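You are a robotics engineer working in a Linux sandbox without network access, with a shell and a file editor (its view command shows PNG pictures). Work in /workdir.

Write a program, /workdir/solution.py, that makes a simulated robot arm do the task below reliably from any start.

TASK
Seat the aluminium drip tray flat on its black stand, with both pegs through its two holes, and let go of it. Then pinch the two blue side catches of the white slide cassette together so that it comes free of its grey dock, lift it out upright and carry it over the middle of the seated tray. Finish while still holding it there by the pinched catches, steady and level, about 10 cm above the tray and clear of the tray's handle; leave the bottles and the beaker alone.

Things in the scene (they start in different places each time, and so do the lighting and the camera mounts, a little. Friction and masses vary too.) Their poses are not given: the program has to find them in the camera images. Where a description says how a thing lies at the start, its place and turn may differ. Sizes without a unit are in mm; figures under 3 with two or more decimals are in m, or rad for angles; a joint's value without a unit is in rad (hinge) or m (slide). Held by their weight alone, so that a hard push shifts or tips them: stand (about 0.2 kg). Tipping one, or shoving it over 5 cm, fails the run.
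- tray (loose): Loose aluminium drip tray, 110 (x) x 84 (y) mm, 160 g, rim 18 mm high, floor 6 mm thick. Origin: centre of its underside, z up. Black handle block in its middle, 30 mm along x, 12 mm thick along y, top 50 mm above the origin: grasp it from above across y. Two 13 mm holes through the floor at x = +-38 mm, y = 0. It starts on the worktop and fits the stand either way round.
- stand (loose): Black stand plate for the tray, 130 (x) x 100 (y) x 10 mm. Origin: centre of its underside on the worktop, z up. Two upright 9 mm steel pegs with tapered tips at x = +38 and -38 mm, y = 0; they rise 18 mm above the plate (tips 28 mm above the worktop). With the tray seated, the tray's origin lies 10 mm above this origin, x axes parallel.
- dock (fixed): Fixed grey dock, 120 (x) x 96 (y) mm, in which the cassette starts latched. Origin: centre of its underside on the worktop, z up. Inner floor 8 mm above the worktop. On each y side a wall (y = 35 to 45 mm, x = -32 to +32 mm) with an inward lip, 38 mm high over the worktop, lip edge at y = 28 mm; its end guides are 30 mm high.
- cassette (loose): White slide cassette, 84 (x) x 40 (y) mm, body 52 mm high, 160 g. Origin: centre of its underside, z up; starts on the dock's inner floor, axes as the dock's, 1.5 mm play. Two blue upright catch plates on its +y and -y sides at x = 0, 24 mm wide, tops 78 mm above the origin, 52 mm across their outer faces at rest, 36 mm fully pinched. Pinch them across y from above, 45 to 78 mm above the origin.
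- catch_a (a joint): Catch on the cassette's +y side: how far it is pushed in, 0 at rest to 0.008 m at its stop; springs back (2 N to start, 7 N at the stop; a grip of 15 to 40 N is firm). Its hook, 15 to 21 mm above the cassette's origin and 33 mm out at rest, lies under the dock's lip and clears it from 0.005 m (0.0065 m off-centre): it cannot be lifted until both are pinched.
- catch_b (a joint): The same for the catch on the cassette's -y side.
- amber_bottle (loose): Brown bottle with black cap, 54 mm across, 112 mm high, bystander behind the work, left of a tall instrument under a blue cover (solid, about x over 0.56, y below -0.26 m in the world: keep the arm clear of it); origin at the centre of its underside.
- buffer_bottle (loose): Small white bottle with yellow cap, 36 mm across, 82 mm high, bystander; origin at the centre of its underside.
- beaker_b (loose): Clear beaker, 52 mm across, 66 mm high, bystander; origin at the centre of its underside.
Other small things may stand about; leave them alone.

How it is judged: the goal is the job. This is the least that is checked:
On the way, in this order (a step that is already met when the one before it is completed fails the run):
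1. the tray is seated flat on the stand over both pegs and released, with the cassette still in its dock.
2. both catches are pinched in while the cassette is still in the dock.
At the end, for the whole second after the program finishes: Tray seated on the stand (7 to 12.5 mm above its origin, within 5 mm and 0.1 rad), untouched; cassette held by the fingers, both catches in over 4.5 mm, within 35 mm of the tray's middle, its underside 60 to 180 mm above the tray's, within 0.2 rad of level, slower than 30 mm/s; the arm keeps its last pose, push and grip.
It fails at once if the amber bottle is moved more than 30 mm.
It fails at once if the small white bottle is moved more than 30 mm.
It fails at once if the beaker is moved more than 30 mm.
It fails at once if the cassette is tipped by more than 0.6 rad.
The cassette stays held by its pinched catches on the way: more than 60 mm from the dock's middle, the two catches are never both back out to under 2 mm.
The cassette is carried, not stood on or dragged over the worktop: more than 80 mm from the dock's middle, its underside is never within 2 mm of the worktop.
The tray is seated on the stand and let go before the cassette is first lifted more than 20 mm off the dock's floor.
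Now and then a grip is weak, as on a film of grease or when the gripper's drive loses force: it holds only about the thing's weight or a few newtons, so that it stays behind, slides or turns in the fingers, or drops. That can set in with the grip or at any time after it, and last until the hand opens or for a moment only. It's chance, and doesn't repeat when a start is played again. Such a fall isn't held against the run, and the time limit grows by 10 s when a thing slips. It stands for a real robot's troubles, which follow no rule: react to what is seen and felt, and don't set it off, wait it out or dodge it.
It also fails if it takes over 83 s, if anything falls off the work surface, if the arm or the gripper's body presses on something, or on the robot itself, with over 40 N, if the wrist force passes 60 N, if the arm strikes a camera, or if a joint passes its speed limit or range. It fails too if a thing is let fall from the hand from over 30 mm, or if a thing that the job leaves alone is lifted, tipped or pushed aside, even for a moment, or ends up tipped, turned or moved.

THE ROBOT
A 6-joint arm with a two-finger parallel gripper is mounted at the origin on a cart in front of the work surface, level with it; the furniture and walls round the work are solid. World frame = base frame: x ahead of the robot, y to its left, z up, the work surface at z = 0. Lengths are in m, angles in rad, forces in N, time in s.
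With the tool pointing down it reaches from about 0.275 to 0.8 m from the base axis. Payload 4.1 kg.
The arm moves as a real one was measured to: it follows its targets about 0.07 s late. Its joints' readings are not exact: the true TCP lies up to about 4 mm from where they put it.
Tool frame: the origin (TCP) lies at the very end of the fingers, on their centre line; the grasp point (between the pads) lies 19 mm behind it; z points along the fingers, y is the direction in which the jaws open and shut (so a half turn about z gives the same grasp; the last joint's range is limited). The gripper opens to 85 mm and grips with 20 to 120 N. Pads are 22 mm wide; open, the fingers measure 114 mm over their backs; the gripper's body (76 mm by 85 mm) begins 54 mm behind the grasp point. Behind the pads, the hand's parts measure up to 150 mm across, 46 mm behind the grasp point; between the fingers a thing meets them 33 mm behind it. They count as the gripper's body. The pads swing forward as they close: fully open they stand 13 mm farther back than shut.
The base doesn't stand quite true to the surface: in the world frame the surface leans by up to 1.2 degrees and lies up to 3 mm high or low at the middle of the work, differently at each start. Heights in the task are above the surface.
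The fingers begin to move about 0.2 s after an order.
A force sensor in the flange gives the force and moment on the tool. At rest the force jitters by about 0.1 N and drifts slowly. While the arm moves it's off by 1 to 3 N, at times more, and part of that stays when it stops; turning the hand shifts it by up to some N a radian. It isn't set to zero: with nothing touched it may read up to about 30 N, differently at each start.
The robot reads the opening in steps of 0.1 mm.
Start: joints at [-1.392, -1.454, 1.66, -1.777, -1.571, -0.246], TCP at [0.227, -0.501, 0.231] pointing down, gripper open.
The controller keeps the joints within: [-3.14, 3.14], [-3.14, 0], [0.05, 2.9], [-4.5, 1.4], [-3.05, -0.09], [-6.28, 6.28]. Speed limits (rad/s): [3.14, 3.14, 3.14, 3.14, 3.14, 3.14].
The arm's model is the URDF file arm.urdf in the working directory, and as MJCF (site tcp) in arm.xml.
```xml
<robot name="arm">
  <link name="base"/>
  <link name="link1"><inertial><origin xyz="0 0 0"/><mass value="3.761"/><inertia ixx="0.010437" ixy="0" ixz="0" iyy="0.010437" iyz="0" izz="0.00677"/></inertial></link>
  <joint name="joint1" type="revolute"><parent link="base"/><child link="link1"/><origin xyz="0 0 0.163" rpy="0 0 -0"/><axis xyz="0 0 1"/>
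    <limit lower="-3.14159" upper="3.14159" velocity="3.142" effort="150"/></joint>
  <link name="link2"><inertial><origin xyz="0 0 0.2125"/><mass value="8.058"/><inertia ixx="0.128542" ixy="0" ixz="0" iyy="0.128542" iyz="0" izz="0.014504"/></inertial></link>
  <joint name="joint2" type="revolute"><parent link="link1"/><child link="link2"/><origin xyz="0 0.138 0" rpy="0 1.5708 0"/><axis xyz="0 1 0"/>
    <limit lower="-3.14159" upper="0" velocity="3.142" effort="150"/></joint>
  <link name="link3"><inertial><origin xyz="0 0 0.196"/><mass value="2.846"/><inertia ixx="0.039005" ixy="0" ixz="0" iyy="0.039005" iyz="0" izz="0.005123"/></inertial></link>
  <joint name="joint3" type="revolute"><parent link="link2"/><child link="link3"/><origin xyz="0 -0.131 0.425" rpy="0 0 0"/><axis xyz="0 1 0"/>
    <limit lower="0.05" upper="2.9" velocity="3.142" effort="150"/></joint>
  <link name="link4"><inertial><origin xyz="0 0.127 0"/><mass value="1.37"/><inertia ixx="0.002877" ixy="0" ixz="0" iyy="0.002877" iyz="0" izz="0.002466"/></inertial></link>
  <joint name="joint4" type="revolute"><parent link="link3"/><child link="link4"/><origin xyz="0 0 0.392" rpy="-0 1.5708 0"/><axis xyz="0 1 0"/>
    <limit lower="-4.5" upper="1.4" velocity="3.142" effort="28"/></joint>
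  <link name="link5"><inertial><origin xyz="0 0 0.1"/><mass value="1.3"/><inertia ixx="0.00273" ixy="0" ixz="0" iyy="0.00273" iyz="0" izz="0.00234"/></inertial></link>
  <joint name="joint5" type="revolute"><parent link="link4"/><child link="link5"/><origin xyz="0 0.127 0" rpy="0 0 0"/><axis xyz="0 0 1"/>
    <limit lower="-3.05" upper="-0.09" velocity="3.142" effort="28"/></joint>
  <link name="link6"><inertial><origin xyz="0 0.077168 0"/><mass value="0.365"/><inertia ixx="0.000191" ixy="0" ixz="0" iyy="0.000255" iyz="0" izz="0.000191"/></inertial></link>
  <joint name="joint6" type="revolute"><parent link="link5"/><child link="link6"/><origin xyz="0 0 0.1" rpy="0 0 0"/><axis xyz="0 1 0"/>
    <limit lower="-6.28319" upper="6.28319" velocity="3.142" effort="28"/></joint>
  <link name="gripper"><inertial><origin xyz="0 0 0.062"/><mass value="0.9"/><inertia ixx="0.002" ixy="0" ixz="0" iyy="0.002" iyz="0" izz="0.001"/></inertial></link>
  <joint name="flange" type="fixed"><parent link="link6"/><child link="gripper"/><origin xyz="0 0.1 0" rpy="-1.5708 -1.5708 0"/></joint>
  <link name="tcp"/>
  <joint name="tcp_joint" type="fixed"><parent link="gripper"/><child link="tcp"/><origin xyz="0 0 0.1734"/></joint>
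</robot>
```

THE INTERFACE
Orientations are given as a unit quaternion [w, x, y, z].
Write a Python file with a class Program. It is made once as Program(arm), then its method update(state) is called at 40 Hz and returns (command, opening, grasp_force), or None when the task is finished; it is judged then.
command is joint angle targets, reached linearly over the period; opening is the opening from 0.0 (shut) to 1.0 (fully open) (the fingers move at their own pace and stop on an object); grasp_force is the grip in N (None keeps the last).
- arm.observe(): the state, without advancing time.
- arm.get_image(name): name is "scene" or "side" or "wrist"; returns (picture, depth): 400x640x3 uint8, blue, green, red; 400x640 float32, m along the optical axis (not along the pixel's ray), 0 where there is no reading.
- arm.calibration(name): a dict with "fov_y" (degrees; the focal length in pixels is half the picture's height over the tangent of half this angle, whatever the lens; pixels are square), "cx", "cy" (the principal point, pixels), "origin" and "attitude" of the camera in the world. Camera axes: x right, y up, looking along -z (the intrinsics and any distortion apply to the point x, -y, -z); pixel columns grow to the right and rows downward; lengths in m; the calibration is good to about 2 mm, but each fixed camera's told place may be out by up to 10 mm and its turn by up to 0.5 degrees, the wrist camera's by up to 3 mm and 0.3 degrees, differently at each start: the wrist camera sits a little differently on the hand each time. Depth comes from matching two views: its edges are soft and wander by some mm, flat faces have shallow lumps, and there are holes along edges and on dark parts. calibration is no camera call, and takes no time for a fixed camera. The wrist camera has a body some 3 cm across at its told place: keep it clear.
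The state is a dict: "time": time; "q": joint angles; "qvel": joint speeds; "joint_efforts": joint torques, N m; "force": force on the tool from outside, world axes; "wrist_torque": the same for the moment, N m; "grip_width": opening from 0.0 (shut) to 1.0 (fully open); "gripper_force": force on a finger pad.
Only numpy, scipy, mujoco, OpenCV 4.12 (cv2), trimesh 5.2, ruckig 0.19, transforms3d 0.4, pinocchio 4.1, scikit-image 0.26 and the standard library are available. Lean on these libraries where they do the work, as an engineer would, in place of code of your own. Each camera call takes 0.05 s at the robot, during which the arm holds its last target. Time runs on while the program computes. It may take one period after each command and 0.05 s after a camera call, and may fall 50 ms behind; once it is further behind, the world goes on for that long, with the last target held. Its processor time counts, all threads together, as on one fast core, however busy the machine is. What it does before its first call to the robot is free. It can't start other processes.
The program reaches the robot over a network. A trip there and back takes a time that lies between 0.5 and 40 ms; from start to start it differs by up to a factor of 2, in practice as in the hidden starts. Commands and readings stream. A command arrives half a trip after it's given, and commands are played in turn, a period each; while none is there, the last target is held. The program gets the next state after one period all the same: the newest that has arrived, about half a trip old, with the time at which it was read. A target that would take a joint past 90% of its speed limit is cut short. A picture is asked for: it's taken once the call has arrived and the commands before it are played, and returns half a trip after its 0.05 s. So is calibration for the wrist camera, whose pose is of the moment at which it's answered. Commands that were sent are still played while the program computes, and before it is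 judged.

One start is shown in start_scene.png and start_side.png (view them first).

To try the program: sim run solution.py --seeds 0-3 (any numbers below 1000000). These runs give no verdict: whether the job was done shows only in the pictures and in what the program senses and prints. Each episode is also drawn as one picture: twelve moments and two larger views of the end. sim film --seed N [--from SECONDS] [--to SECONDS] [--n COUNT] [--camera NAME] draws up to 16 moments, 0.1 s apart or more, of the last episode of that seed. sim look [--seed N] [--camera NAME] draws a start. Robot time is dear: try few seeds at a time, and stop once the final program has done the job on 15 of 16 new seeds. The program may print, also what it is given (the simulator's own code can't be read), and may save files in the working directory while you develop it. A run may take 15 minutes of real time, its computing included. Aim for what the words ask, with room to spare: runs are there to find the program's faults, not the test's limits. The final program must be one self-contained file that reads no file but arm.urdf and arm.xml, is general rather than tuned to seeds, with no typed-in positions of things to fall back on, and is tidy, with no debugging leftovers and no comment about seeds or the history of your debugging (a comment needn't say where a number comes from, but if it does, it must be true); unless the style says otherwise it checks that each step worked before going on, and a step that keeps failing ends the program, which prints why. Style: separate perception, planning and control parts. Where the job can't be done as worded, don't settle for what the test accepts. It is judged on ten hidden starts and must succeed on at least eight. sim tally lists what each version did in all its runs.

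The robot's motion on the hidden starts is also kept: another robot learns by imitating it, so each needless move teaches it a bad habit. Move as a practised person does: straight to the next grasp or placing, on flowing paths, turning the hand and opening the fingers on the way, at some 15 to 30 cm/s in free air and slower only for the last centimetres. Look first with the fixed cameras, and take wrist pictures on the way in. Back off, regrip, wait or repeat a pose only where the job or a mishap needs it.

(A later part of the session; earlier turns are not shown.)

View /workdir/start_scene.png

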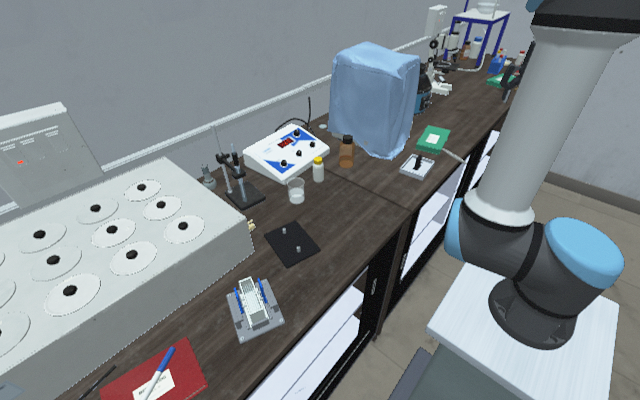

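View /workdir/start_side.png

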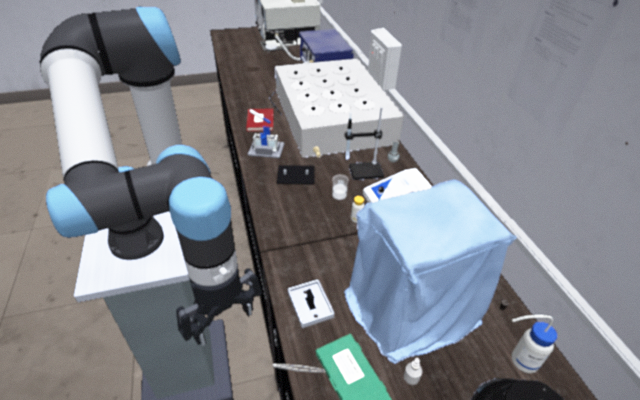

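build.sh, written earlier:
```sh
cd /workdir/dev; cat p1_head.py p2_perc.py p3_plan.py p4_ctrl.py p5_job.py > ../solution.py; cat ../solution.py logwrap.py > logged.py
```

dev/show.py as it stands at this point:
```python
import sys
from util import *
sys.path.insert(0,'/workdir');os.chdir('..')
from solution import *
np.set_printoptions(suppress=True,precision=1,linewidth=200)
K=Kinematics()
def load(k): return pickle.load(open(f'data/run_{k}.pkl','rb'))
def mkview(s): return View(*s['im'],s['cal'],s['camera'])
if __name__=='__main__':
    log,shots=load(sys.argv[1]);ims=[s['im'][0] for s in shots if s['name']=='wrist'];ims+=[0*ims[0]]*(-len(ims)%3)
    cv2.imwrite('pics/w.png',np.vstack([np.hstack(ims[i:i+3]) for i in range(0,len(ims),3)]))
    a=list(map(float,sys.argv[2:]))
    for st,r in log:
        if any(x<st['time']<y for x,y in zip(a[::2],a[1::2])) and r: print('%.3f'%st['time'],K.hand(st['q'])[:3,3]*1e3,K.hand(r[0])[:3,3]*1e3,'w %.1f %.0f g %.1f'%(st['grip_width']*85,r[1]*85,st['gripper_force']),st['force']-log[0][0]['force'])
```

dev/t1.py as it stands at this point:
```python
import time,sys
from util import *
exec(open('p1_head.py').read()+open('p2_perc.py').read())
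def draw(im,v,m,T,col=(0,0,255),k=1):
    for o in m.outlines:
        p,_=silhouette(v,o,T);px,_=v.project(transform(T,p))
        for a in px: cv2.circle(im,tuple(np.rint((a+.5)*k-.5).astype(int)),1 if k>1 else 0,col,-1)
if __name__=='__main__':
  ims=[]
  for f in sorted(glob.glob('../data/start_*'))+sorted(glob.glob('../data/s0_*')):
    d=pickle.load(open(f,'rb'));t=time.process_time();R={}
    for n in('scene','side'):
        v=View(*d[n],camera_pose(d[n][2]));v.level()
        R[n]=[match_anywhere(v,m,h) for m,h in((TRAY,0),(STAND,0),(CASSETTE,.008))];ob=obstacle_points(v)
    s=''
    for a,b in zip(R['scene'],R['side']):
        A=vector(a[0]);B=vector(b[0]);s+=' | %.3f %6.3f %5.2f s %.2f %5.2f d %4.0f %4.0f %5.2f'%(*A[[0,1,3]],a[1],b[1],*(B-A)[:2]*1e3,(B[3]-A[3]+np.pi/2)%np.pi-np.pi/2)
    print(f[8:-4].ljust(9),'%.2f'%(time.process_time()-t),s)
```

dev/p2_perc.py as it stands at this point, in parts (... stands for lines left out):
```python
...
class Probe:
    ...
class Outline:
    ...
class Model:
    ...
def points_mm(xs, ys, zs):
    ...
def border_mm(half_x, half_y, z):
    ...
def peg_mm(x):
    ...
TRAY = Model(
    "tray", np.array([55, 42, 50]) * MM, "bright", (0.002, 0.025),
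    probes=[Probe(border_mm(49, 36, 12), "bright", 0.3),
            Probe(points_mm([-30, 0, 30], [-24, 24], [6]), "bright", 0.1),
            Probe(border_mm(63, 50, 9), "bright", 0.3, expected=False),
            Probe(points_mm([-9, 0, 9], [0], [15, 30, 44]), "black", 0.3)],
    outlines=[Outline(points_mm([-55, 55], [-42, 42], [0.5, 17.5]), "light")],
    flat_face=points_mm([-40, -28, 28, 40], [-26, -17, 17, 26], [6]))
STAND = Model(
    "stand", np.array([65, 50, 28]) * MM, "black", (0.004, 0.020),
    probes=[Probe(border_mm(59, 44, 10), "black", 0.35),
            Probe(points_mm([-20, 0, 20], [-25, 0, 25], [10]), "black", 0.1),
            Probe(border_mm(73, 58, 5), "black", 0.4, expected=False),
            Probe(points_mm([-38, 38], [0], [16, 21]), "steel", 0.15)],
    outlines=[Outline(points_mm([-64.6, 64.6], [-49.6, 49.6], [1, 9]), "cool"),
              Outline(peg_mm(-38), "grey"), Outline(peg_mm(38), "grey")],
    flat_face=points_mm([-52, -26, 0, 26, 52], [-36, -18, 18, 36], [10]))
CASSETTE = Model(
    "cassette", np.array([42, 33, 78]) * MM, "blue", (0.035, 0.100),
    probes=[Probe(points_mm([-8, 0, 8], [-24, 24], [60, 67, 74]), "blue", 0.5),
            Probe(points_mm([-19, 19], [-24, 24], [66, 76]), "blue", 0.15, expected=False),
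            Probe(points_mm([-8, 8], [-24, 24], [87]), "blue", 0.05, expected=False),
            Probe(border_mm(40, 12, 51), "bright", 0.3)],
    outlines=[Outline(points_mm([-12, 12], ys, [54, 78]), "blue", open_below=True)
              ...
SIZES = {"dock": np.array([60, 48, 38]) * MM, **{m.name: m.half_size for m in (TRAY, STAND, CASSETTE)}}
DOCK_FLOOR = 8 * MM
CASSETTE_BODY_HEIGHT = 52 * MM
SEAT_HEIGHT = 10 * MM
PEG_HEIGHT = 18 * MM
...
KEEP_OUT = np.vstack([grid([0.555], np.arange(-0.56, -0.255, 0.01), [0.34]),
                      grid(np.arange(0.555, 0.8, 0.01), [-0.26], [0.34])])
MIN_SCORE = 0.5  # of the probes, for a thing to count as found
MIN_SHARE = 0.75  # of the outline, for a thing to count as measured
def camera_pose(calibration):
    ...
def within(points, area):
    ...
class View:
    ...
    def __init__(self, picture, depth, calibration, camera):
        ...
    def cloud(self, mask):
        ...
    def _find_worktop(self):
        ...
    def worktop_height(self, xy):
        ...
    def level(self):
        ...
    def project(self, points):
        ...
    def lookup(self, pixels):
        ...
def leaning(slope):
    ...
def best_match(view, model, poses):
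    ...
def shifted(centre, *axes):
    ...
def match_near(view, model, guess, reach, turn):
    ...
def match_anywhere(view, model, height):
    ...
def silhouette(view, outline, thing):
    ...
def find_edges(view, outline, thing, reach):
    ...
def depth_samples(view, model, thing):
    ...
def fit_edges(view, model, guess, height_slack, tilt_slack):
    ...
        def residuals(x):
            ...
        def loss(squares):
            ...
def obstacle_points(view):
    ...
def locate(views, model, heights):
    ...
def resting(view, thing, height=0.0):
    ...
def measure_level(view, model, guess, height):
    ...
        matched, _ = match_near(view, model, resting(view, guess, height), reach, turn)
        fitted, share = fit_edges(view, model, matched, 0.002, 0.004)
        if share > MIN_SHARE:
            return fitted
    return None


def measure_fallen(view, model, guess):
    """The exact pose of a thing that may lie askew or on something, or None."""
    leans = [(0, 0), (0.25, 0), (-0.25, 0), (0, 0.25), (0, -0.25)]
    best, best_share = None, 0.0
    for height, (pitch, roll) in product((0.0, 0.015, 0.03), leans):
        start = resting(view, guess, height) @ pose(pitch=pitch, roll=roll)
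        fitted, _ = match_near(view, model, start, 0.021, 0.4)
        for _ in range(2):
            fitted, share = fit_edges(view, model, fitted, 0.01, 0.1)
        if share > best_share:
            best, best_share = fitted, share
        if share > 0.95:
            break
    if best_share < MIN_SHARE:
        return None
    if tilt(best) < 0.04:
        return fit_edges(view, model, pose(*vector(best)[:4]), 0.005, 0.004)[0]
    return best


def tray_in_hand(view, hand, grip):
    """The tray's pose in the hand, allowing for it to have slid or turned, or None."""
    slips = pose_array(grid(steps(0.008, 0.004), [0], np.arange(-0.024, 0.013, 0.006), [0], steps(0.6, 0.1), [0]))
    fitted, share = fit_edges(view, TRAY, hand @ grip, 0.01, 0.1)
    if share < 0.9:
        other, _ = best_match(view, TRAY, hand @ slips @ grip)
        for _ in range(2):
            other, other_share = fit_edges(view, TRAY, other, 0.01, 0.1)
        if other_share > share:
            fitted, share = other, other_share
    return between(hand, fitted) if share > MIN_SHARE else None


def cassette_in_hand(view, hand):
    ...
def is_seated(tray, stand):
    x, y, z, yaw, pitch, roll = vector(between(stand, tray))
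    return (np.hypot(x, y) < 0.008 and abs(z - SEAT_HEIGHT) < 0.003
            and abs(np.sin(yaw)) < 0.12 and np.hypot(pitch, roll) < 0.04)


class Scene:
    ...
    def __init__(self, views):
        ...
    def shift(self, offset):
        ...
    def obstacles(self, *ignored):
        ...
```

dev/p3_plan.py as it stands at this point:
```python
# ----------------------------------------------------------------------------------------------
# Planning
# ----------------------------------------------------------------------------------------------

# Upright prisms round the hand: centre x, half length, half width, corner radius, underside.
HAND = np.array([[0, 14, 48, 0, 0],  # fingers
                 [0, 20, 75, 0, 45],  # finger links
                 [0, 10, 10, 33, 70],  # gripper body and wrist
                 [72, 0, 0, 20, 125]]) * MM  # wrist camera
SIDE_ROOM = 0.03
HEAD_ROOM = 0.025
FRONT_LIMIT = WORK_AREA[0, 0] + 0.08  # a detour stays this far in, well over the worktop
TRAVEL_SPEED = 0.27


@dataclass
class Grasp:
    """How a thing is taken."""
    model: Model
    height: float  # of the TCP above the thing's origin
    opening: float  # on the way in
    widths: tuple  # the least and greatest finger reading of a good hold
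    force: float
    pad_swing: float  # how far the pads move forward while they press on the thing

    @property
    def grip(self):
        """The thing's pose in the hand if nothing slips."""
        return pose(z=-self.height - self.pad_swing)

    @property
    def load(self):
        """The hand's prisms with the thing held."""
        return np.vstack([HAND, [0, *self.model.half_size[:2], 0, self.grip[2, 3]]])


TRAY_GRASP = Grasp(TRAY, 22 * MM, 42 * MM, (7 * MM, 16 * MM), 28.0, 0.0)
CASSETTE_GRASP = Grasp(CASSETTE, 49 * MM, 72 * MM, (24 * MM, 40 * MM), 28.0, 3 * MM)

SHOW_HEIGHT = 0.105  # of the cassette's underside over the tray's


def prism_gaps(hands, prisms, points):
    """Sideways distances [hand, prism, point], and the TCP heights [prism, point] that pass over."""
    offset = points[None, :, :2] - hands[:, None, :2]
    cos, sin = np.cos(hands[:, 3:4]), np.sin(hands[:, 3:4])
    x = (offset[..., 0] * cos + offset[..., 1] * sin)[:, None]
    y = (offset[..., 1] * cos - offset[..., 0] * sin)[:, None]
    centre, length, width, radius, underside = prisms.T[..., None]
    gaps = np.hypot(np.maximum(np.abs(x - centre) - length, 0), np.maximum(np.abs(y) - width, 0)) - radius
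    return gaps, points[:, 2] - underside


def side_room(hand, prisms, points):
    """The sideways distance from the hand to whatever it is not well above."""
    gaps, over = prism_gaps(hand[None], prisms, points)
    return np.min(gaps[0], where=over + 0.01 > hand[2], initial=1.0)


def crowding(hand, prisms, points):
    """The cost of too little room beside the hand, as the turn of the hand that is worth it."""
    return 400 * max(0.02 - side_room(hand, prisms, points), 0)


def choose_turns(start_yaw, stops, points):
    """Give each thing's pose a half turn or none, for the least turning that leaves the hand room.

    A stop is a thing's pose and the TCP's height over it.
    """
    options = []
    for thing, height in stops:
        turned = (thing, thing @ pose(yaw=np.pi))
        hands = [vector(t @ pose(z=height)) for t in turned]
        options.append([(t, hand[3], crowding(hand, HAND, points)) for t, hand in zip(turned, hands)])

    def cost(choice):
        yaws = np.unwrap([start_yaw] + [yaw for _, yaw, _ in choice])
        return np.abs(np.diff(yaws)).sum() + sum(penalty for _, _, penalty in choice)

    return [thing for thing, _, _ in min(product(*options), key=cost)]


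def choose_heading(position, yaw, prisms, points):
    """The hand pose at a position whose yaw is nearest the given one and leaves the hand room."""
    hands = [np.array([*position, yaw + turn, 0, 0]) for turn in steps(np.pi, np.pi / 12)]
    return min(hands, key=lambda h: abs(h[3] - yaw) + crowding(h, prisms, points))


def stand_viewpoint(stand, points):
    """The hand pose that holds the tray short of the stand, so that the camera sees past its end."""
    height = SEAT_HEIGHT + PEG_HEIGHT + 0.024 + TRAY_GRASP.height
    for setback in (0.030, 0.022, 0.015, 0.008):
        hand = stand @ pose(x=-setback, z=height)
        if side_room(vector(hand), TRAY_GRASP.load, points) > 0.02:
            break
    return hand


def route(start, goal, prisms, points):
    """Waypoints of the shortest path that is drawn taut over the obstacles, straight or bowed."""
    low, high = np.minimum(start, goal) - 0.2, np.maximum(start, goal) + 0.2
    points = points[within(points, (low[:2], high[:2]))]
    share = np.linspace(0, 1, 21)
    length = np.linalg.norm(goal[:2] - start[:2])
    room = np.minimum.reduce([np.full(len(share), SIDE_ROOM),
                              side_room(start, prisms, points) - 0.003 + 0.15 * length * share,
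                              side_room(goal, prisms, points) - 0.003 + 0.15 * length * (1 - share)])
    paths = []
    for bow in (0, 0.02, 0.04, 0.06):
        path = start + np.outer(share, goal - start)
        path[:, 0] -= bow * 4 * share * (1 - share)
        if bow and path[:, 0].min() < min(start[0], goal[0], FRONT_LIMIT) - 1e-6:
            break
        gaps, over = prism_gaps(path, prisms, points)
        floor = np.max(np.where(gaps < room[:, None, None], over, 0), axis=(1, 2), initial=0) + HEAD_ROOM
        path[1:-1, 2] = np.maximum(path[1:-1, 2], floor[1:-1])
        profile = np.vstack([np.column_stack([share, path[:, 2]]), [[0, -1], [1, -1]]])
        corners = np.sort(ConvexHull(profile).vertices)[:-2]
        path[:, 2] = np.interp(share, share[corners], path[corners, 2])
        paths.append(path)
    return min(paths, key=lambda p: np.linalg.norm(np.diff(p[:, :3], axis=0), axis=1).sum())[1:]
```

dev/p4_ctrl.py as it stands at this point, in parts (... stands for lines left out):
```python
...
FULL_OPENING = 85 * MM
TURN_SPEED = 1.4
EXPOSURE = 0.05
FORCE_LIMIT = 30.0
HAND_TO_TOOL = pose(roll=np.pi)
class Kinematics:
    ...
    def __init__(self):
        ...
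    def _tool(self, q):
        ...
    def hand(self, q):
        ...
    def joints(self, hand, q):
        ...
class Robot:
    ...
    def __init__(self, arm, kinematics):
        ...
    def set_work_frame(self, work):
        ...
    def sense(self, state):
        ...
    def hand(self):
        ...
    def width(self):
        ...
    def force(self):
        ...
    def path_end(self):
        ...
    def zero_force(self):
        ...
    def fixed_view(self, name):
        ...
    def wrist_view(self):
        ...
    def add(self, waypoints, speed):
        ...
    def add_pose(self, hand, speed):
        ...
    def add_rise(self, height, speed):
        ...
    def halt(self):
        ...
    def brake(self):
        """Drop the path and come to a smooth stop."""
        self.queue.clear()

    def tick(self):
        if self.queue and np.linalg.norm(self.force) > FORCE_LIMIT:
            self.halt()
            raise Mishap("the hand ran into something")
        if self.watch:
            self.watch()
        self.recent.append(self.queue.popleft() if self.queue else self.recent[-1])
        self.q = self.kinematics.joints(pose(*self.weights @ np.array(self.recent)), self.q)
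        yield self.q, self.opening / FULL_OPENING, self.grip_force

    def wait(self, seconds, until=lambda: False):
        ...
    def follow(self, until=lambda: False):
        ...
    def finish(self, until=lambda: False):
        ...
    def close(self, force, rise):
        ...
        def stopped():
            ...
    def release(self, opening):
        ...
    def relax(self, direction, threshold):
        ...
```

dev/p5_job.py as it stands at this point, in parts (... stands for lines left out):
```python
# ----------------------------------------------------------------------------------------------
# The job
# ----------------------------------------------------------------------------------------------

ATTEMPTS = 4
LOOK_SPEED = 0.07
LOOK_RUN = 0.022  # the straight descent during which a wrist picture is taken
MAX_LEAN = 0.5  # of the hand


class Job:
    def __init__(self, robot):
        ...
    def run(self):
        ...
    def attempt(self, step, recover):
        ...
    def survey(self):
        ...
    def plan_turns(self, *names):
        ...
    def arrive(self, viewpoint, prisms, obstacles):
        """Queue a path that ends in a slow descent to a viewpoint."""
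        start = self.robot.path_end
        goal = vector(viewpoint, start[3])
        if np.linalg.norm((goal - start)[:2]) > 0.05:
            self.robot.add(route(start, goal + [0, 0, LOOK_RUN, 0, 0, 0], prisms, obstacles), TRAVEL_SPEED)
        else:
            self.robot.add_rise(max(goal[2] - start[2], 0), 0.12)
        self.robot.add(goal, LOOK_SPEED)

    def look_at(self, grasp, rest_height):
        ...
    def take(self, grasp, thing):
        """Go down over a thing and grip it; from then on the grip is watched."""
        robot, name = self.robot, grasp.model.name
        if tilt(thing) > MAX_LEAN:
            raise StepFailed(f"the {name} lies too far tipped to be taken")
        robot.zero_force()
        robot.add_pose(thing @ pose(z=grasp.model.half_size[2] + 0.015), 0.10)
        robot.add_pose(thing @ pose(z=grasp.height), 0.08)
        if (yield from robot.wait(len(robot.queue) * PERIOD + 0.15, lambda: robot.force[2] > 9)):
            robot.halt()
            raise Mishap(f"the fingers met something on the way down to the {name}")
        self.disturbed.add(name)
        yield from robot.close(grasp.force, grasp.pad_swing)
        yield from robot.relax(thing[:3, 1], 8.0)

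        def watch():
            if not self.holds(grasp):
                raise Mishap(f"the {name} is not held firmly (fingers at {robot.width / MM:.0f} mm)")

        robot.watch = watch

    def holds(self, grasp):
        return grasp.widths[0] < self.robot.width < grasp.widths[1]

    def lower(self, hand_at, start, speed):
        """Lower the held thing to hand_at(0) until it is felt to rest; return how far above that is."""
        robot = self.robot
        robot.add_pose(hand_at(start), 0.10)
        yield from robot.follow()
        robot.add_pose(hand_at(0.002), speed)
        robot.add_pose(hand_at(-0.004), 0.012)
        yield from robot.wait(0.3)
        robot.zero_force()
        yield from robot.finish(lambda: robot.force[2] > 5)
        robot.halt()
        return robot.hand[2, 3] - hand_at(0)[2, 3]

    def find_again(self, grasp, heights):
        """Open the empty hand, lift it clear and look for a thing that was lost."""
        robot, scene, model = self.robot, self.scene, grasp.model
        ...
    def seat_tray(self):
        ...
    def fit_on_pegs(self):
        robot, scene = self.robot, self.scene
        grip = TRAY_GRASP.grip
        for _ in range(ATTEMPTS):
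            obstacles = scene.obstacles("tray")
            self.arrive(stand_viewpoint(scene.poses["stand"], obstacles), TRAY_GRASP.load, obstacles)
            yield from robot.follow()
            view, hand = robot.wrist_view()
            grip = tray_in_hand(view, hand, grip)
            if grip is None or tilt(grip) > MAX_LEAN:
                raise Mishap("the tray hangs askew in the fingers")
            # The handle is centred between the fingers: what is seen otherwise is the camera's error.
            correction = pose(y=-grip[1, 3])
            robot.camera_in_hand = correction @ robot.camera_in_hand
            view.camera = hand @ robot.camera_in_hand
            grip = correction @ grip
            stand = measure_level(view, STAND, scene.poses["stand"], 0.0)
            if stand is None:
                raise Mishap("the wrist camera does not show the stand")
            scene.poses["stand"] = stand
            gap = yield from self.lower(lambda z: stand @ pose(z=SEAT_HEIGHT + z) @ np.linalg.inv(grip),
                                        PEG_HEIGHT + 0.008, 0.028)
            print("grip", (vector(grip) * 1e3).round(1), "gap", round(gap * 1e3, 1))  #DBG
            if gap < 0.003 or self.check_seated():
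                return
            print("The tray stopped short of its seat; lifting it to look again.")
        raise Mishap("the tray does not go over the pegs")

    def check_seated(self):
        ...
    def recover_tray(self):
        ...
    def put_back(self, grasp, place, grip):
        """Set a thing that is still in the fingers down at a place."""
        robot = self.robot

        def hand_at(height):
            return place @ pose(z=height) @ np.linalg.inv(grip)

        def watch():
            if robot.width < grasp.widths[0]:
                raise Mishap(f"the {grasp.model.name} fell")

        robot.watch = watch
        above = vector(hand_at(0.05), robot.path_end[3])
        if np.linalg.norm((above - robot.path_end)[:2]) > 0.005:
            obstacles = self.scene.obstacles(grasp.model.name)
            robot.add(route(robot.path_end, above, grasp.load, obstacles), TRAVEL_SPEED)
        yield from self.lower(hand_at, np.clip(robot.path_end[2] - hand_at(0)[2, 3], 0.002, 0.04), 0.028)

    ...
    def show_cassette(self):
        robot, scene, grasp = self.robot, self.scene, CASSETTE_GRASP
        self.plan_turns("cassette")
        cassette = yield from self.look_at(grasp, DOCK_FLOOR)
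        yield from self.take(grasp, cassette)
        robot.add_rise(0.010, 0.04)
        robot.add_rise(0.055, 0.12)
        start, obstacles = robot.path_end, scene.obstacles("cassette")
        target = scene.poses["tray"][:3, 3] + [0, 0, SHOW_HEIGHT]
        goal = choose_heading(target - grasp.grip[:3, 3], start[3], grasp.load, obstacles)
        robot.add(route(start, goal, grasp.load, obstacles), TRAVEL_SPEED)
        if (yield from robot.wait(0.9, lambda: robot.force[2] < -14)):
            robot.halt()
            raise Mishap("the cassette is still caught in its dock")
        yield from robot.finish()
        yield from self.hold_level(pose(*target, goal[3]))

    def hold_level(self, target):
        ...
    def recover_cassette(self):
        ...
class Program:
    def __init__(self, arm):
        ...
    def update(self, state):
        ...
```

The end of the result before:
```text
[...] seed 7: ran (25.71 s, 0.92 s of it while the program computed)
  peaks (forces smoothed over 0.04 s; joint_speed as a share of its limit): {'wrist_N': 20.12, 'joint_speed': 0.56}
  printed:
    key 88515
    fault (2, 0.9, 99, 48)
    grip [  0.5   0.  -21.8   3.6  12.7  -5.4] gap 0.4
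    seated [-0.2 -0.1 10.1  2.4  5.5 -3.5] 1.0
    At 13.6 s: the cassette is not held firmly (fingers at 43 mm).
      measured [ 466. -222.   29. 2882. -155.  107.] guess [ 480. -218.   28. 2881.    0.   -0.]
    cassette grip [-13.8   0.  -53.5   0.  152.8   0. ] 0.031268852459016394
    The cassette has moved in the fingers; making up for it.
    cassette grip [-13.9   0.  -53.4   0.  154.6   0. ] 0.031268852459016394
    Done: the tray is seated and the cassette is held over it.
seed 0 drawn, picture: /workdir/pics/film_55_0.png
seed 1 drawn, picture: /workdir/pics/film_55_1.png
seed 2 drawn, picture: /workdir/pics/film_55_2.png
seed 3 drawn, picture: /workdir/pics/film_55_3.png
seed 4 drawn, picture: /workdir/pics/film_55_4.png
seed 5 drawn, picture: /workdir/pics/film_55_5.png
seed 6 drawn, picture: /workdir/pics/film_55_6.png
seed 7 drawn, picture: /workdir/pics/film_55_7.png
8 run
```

```bash
cd /workdir/dev; cat > t6.py <<'E'
from show import *
ims=[]
for k,idx in(('26158',(-5,-4,-3)),('88515',(-5,-4,-3)),('35861',(-4,-3,-1)),('15505',(-3,-2,-1))):
    log,shots=load(k);w=[s for s in shots if s['name']=='wrist']
    for i in idx:
        im=w[i]['im'][0].copy();cv2.putText(im,'%s %d %.1f'%(k,i,w[i]['st']['time']),(5,20),0,.6,(0,255,0),2);ims.append(im)
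cv2.imwrite('pics/w.png',np.vstack([np.hstack(ims[i:i+3]) for i in range(0,12,3)]))
E
python t6.py; python show.py 00291 5.6 6.3; mkdir -p ../data/f1; cp ../data/run_{08574,36184,00291,01327,26158,15505,35861,88515}.pkl ../data/f1/; cd ..; sim film --seed 7 --from 13 --to 20 --n 12 --camera wrist
```

View /workdir/pics/w.png

```text
5.608 [519.4 169.9  97.1] [520.4 174.2  92.8] w 11.5 0 g 28.0 [ 0.2  2.4 -0.4]
5.633 [519.9 171.9  96.3] [520.5 174.4  91.2] w 11.5 0 g 28.0 [ 0.1  1.7 -0.4]
5.658 [520.1 173.1  95.2] [520.5 174.4  89.5] w 11.5 0 g 28.0 [ 0.2  1.3 -1.2]
5.742 [520.2 174.5  91.4] [520.5 174.4  87.8] w 11.5 0 g 28.0 [ 0.4  0.  -1.5]
5.767 [520.2 174.5  90.8] [520.7 174.4  86.2] w 11.5 0 g 28.0 [ 0.2 -0.4  0.8]
5.792 [520.4 174.5  90. ] [520.9 174.3  84.5] w 11.5 0 g 28.0 [0.3 1.  0.2]
5.817 [520.5 174.5  88.8] [521.4 174.2  82.9] w 11.5 0 g 28.0 [ 0.1  0.4 -0.4]
5.842 [520.6 174.5  87.2] [522.  174.   81.4] w 11.5 0 g 28.0 [-0.4  0.5 -0.1]
5.867 [520.8 174.4  85.6] [522.8 173.6  79.9] w 11.5 0 g 0.0 [-0.4 -1.   0.6]
5.892 [521.2 174.3  84.1] [523.9 173.2  78.4] w 11.5 0 g 0.0 [0.2 0.3 0.8]
5.917 [521.7 174.1  82.5] [525.3 172.7  77. ] w 11.5 0 g 0.0 [-1.1  0.7  0.5]
5.942 [522.4 173.8  80.9] [526.8 172.   75.7] w 11.5 0 g 0.0 [-0.7  0.8  0.3]
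5.967 [523.3 173.5  79.5] [528.5 171.3  74.4] w 11.5 0 g 0.0 [-1.1  1.6  0.4]
5.992 [524.5 173.   78. ] [530.3 170.6  73.1] w 11.5 0 g 0.0 [-0.6  1.1  0. ]
6.017 [525.8 172.5  76.7] [532.2 169.8  71.8] w 11.5 0 g 0.0 [-0.6  1.3 -0.3]
6.042 [527.4 171.8  75.3] [534.2 169.   70.6] w 11.5 0 g 0.0 [-0.9  1.9  0.3]
6.067 [529.1 171.1  74. ] [536.1 168.2  69.3] w 11.5 0 g 0.0 [-1.3  0.9  0.9]
6.092 [531.  170.4  72.7] [538.  167.5  68. ] w 11.5 0 g 0.0 [-0.8  1.   0.2]
6.117 [532.8 169.6  71.4] [539.8 166.7  66.8] w 11.5 0 g 0.0 [-0.5  0.7  0.3]
6.142 [534.8 168.8  70.2] [541.5 166.   65.6] w 11.5 0 g 0.0 [-0.1  0.5  0. ]
6.167 [536.7 168.   68.9] [543.1 165.4  64.5] w 12.3 0 g 1.1 [-2.  -1.6  1.6]
6.192 [538.6 167.5  68. ] [544.4 164.8  63.4] w 11.0 0 g 30.6 [-12.8   4.2  35.4]
picture: /workdir/pics/part_0_7.png
```

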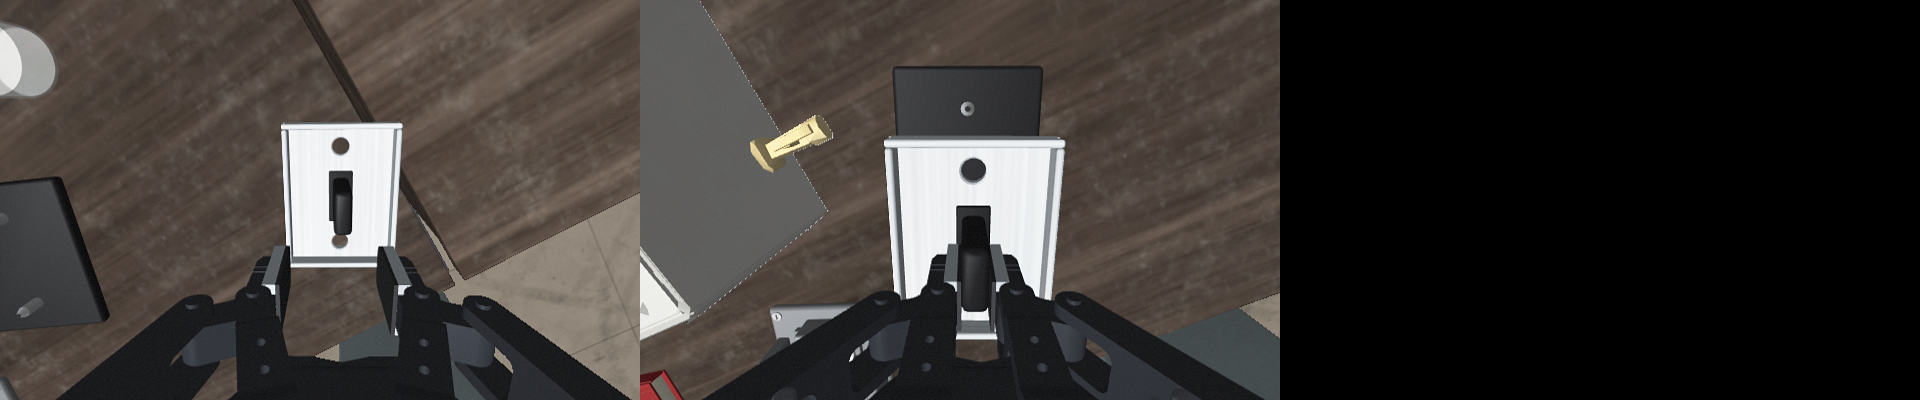

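```bash
cd /workdir/dev; python t6.py
```

View /workdir/pics/w.png

View /workdir/pics/part_0_7.png

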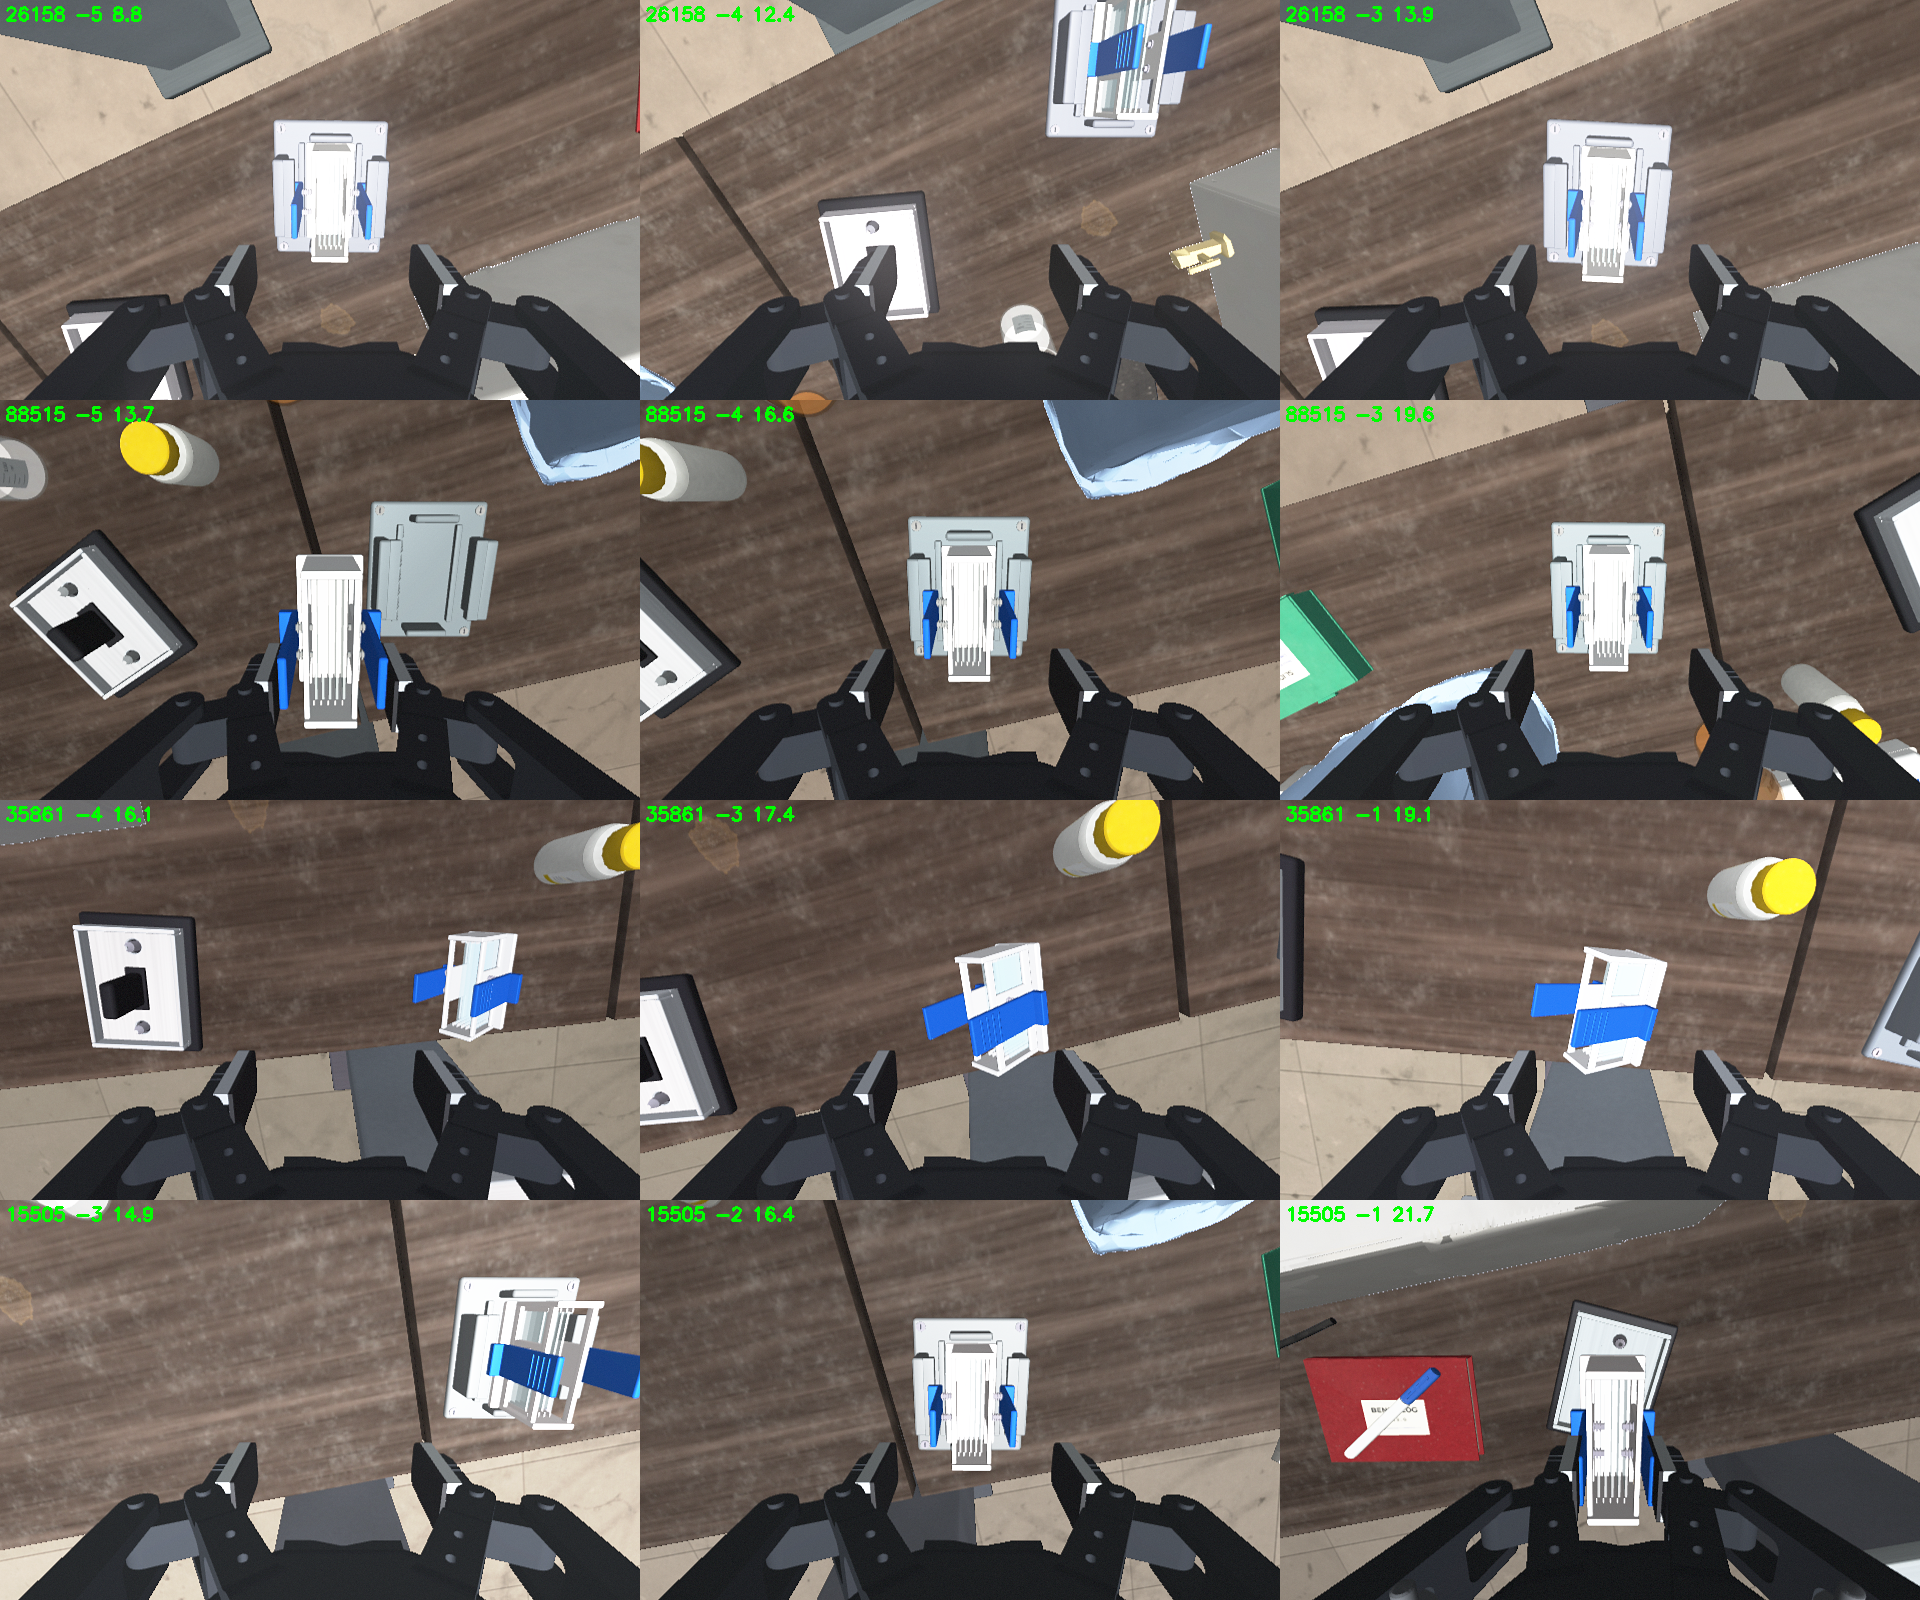

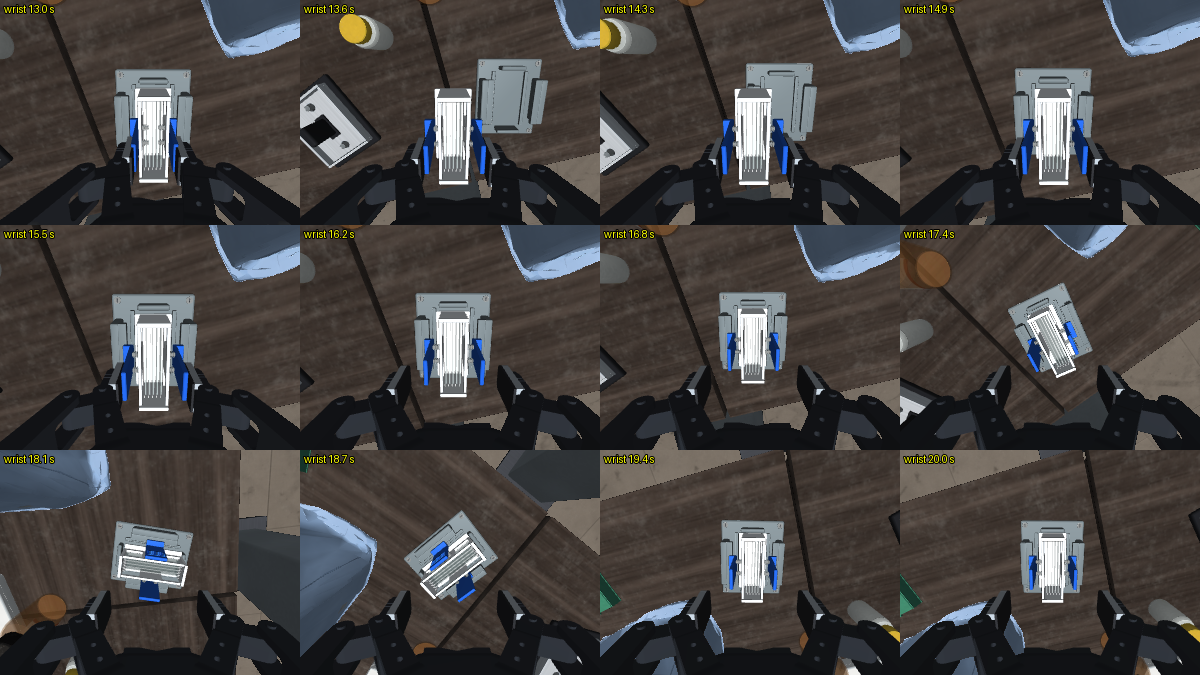

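```bash
cd /workdir/dev; python - <<'E'
s=open('p2_perc.py').read()
a=s.index('def measure_fallen');b=s.index('def tray_in_hand')
s=s[:a]+'''def depth_agreement(view, model, thing):
    """The share of the unhidden flat face that is measured where the pose puts it."""
    pixels, depth = view.project(transform(thing, model.flat_face))
    index, seen = view.lookup(pixels)
    gap = (view.depth[index] - depth)[seen & (view.depth[index] > depth - 0.03)]
    return np.sum(np.abs(gap) < 0.003) / max(len(gap), 1)


def measure_fallen(view, model, guess):
    """The exact pose of a thing that may lie on something, level or else askew, or None."""
    leans = [(0, 0)] + [(0.3 * np.cos(a), 0.3 * np.sin(a)) for a in np.arange(8) * np.pi / 4]
    starts = [(height, (0, 0), 0.004) for height in (0.0, 0.01, 0.024, 0.036)]
    starts += [(height, lean, 0.1) for height in (0.015, 0.035) for lean in leans]
    best, best_quality = None, MIN_SHARE + 0.5
    for height, (pitch, roll), tilt_slack in starts:
        fitted, _ = match_near(view, model, resting(view, guess, height) @ pose(pitch=pitch, roll=roll), 0.021, 0.4)
        for _ in range(2):
            fitted, share = fit_edges(view, model, fitted, 0.01, tilt_slack)
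        quality = share + depth_agreement(view, model, fitted)
        if quality > best_quality:
            best, best_quality = fitted, quality
        if quality > 1.8:
            break
    return best


'''+s[b:]
s=s.replace("np.hypot(pitch, roll) < 0.04","np.hypot(pitch, roll) < 0.06")
open('p2_perc.py','w').write(s)

s=open('p3_plan.py').read()
a=s.index('def side_room');b=s.index('def choose_turns')
s=s[:a]+'''def side_room(hand, prisms, points):
    """The sideways distance from each prism to whatever it is not well above."""
    gaps, over = prism_gaps(hand[None], prisms, points)
    return np.min(gaps[0], axis=1, where=over + 0.01 > hand[2], initial=1.0)


def crowding(hand, prisms, points):
    """The cost of too little room beside the hand, as the turn of the hand that is worth it."""
    return np.sum((np.maximum(0.025 - side_room(hand, prisms, points), 0) / 0.006) ** 2)


'''+s[b:]
s=s.replace("TRAY_GRASP.load, points) > 0.02","TRAY_GRASP.load, points).min() > 0.02").replace("side_room(start, prisms, points) -","side_room(start, prisms, points).min() -").replace("side_room(goal, prisms, points) -","side_room(goal, prisms, points).min() -")
s=s.replace("TRAVEL_SPEED = 0.27\n","")
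open('p3_plan.py','w').write(s)

s=open('p4_ctrl.py').read()
s=s.replace('''        """Drop the path and come to a smooth stop."""
        self.queue.clear()
''','''        """Drop the path, go no lower, and come to a smooth stop."""
        self.queue.clear()
        height = max(self.hand[2, 3], self.kinematics.hand(self.q)[2, 3])
        for setpoint in self.recent:
            setpoint[2] = height
''')
s=s.replace('''        if self.queue and np.linalg.norm(self.force) > FORCE_LIMIT:
''','''        advance = (self.queue[0] if self.queue else self.recent[-1]) - self.recent[0]
        if np.linalg.norm(self.force) > FORCE_LIMIT and advance[:3] @ self.force < 0:
''')
open('p4_ctrl.py','w').write(s)

s=open('p5_job.py').read()
s=s.replace("LOOK_SPEED = 0.07","TRAVEL_SPEED = 0.27\nCASSETTE_SPEED = 0.22\nLOOK_SPEED = 0.07")
s=s.replace("robot.add(route(start, goal, grasp.load, obstacles), TRAVEL_SPEED)","robot.add(route(start, goal, grasp.load, obstacles), CASSETTE_SPEED)")
s=s.replace("robot.add(route(robot.path_end, above, grasp.load, obstacles), TRAVEL_SPEED)","robot.add(route(robot.path_end, above, grasp.load, obstacles), CASSETTE_SPEED)\n            yield from robot.follow()")
s=s.replace("if np.linalg.norm((goal - start)[:2]) > 0.05:","if np.linalg.norm((goal - start)[:2]) > 0.05 or abs(goal[3] - start[3]) > 0.3:")
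s=s.replace('''        robot.add_pose(hand_at(start), 0.10)
        yield from robot.follow()
        robot.add_pose(hand_at(0.002), speed)
        robot.add_pose(hand_at(-0.004), 0.012)
        yield from robot.wait(0.3)
        robot.zero_force()
        yield from robot.finish(lambda: robot.force[2] > 5)
''','''        robot.zero_force()
        robot.add_pose(hand_at(start), 0.10)
        glide = len(robot.queue) * PERIOD + 0.3
        robot.add_pose(hand_at(0.002), 0.028)
        robot.add_pose(hand_at(-0.004), 0.012)
        if not (yield from robot.wait(glide, lambda: robot.force[2] > 8)):
            robot.zero_force()
            yield from robot.finish(lambda: robot.force[2] > 5)
''').replace("def lower(self, hand_at, start, speed)","def lower(self, hand_at, start)").replace("PEG_HEIGHT + 0.008, 0.028)","PEG_HEIGHT + 0.008)").replace("0.002, 0.04), 0.028)","0.002, 0.04))")
open('p5_job.py','w').write(s)
E
sh build.sh; cat > t7.py <<'E'
from show import *
import time
for k,i,g in(('26158',-3,(.44,.24,0,2.78)),('88515',-3,(.48,-.218,0,2.88)),('88515',-4,(.48,-.218,0,-.26)),('35861',-1,(.408,.017,0,.1)),('15505',-2,(.443,-.209,0,-.21))):
    log,shots=load(k) if 0 else pickle.load(open(f'data/f1/run_{k}.pkl','rb'));w=[s for s in shots if s['name']=='wrist'];v=mkview(w[i]);t=time.time()
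    T=measure_fallen(v,CASSETTE,pose(*g));print(k,None if T is None else (vector(T)*1e3,v.worktop_height(T[:2,3])*1e3,depth_agreement(v,CASSETTE,T)),time.time()-t)
E
OMP_NUM_THREADS=1 python t7.py
mk(){ sh build.sh; (cat logged.py; echo; echo "FAULTS=$1"; cat faultwrap.py) > fault.py; }
mk "{'08574':(1,1.0,.5),'36184':(1,2.1,.6),'00291':(1,1.45,.3),'01327':(1,1.2,.4),'26158':(2,0.0,.8),'88515':(2,.6,.4)}"; cd ..; sim run dev/fault.py --seeds 0-4,7
```

```text
26158 (array([ 440.5,  240.5,   14.5, 2759.7,  -18.6, -116.8]), np.float64(2.7000110269644626), np.float64(1.0)) 0.7525835037231445
88515 (array([ 480.7, -217.9,   27. , 2882.2,    0.5,    0.1]), np.float64(4.407766526512046), np.float64(1.0)) 0.08948016166687012
88515 (array([ 479.9, -217.7,   26.8, -261.1,   -4.2,    0.1]), np.float64(4.334013539737357), np.float64(1.0)) 0.06335806846618652
35861 None 0.4089512825012207
15505 (array([ 442.9, -209.3,   21.9, -207.5,   -3.6,    0.6]), np.float64(-0.906528075464838), np.float64(1.0)) 0.11708593368530273
seed 0: ran (15.69 s, 0.42 s of it while the program computed)
  peaks (forces smoothed over 0.04 s; joint_speed as a share of its limit): {'wrist_N': 41.55, 'joint_speed': 0.61}
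  printed:
    key 08574
    fault (1, 1.0, 0.5)
    grip [  0.3   0.  -22.2   3.    0.9   0.2] gap 27.3
    seated [ 5.100e+00 -1.000e-01  1.550e+01 -5.200e+00  2.719e+02 -4.300e+00] 0.51
    The tray stopped short of its seat; lifting it to look again.
    grip [-16.9   0.  -36.6   2.4 263.3  14.3] gap -0.9
    seated [-0.   0.1  9.3 -3.5 -0.3 -2.6] 1.0
    cassette grip [  1.8   0.  -52.3   0.   -7.2   0. ] 0.030795081967213117
    Done: the tray is seated and the cassette is held over it.
seed 1: ran (20.93 s, 0.58 s of it while the program computed)
  peaks (forces smoothed over 0.04 s; joint_speed as a share of its limit): {'wrist_N': 20.09, 'joint_speed': 0.38}
  printed:
    key 36184
    fault (1, 2.1, 0.6)
    At 8.1 s: the tray is not held firmly (fingers at 5 mm).
      measured [  557.  -157.    10. -2922.   -67.   121.] guess [  557.  -156.     4. -2897.    -0.    -0.]
    grip [  0.9   0.  -21.7   1.4  15.7 -10.3] gap 0.7
    seated [ 1.  -0.3 10.7  2.7  5.3 -4.2] 1.0
    cassette grip [  0.9   0.  -52.1   0.   -2.3   0. ] 0.030913524590163936
    Done: the tray is seated and the cassette is held over it.
seed 2: ran (15.2 s, 0.36 s of it while the program computed)
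  peaks (forces smoothed over 0.04 s; joint_speed as a share of its limit): {'wrist_N': 50.13, 'joint_speed': 0.33}
  printed:
    key 00291
    fault (1, 1.45, 0.3)
    grip [  0.8   0.  -22.   -0.2   6.    6.8] gap 32.2
    seated [  7.9   0.9  17.4  11.2 253.7  92.2] 0.72
    The tray stopped short of its seat; lifting it to look again.
    grip [ -9.9   0.  -41.2   9.3 270.9 -21.5] gap -1.5
    seated [-0.2 -0.5  8.7  1.7  4.8 -2.6] 1.0
    cassette grip [  1.2   0.  -52.7   0.   -0.8   0. ] 0.030913524590163936
    Done: the tray is seated and the cassette is held over it.
seed 3: ran (10.82 s, 0.8 s of it while the program computed)
  peaks (forces smoothed over 0.04 s; joint_speed as a share of its limit): {'wrist_N': 4.49, 'joint_speed': 0.3}
  printed:
    key 01327
    fault (1, 1.2, 0.4)
    At 7.0 s: the tray is not held firmly (fingers at 5 mm).
    Stopped: the tray is nowhere to be seen upright.
seed 4: ran (19.64 s, 1.19 s of it while the program computed)
  peaks (forces smoothed over 0.04 s; joint_speed as a share of its limit): {'wrist_N': 21.65, 'joint_speed': 0.6}
  printed:
    key 26158
    fault (2, 0.0, 0.8)
    grip [  1.2   0.  -21.2   2.6  10.    5.1] gap 0.8
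    seated [-0.4  0.  10.7  0.1 11.4 -3.3] 1.0
    At 11.4 s: the cassette is not held firmly (fingers at 22 mm).
      measured [ 441.  241.   15. 2755.  -13. -117.] guess [ 4.410e+02  2.390e+02  2.000e+00  2.761e+03 -0.000e+00  1.000e+00]
    cassette grip [ -0.7   0.  -54.    0.   14.3   0. ] 0.031268852459016394
    Done: the tray is seated and the cassette is held over it.
seed 7: ran (22.72 s, 2.73 s of it while the program computed)
  peaks (forces smoothed over 0.04 s; joint_speed as a share of its limit): {'wrist_N': 20.06, 'joint_speed': 0.34}
  printed:
    key 88515
    fault (2, 0.6, 0.4)
    grip [  0.5   0.  -22.1   3.4   8.8  -4.5] gap 0.2
    seated [-0.6  0.  10.2  2.4  6.7 -1.7] 1.0
    At 14.0 s: the cassette is not held firmly (fingers at 22 mm).
    At 16.5 s: the wrist camera does not show the cassette.
    At 18.5 s: the wrist camera does not show the cassette.
    At 20.6 s: the wrist camera does not show the cassette.
    Stopped: 4 attempts failed, the last because the wrist camera does not show the cassette.
seed 0 drawn, picture: /workdir/pics/film_61_0.png
seed 1 drawn, picture: /workdir/pics/film_61_1.png
seed 2 drawn, picture: /workdir/pics/film_61_2.png
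seed 3 drawn, picture: /workdir/pics/film_61_3.png
seed 4 drawn, picture: /workdir/pics/film_61_4.png
seed 7 drawn, picture: /workdir/pics/film_61_7.png
6 run
```

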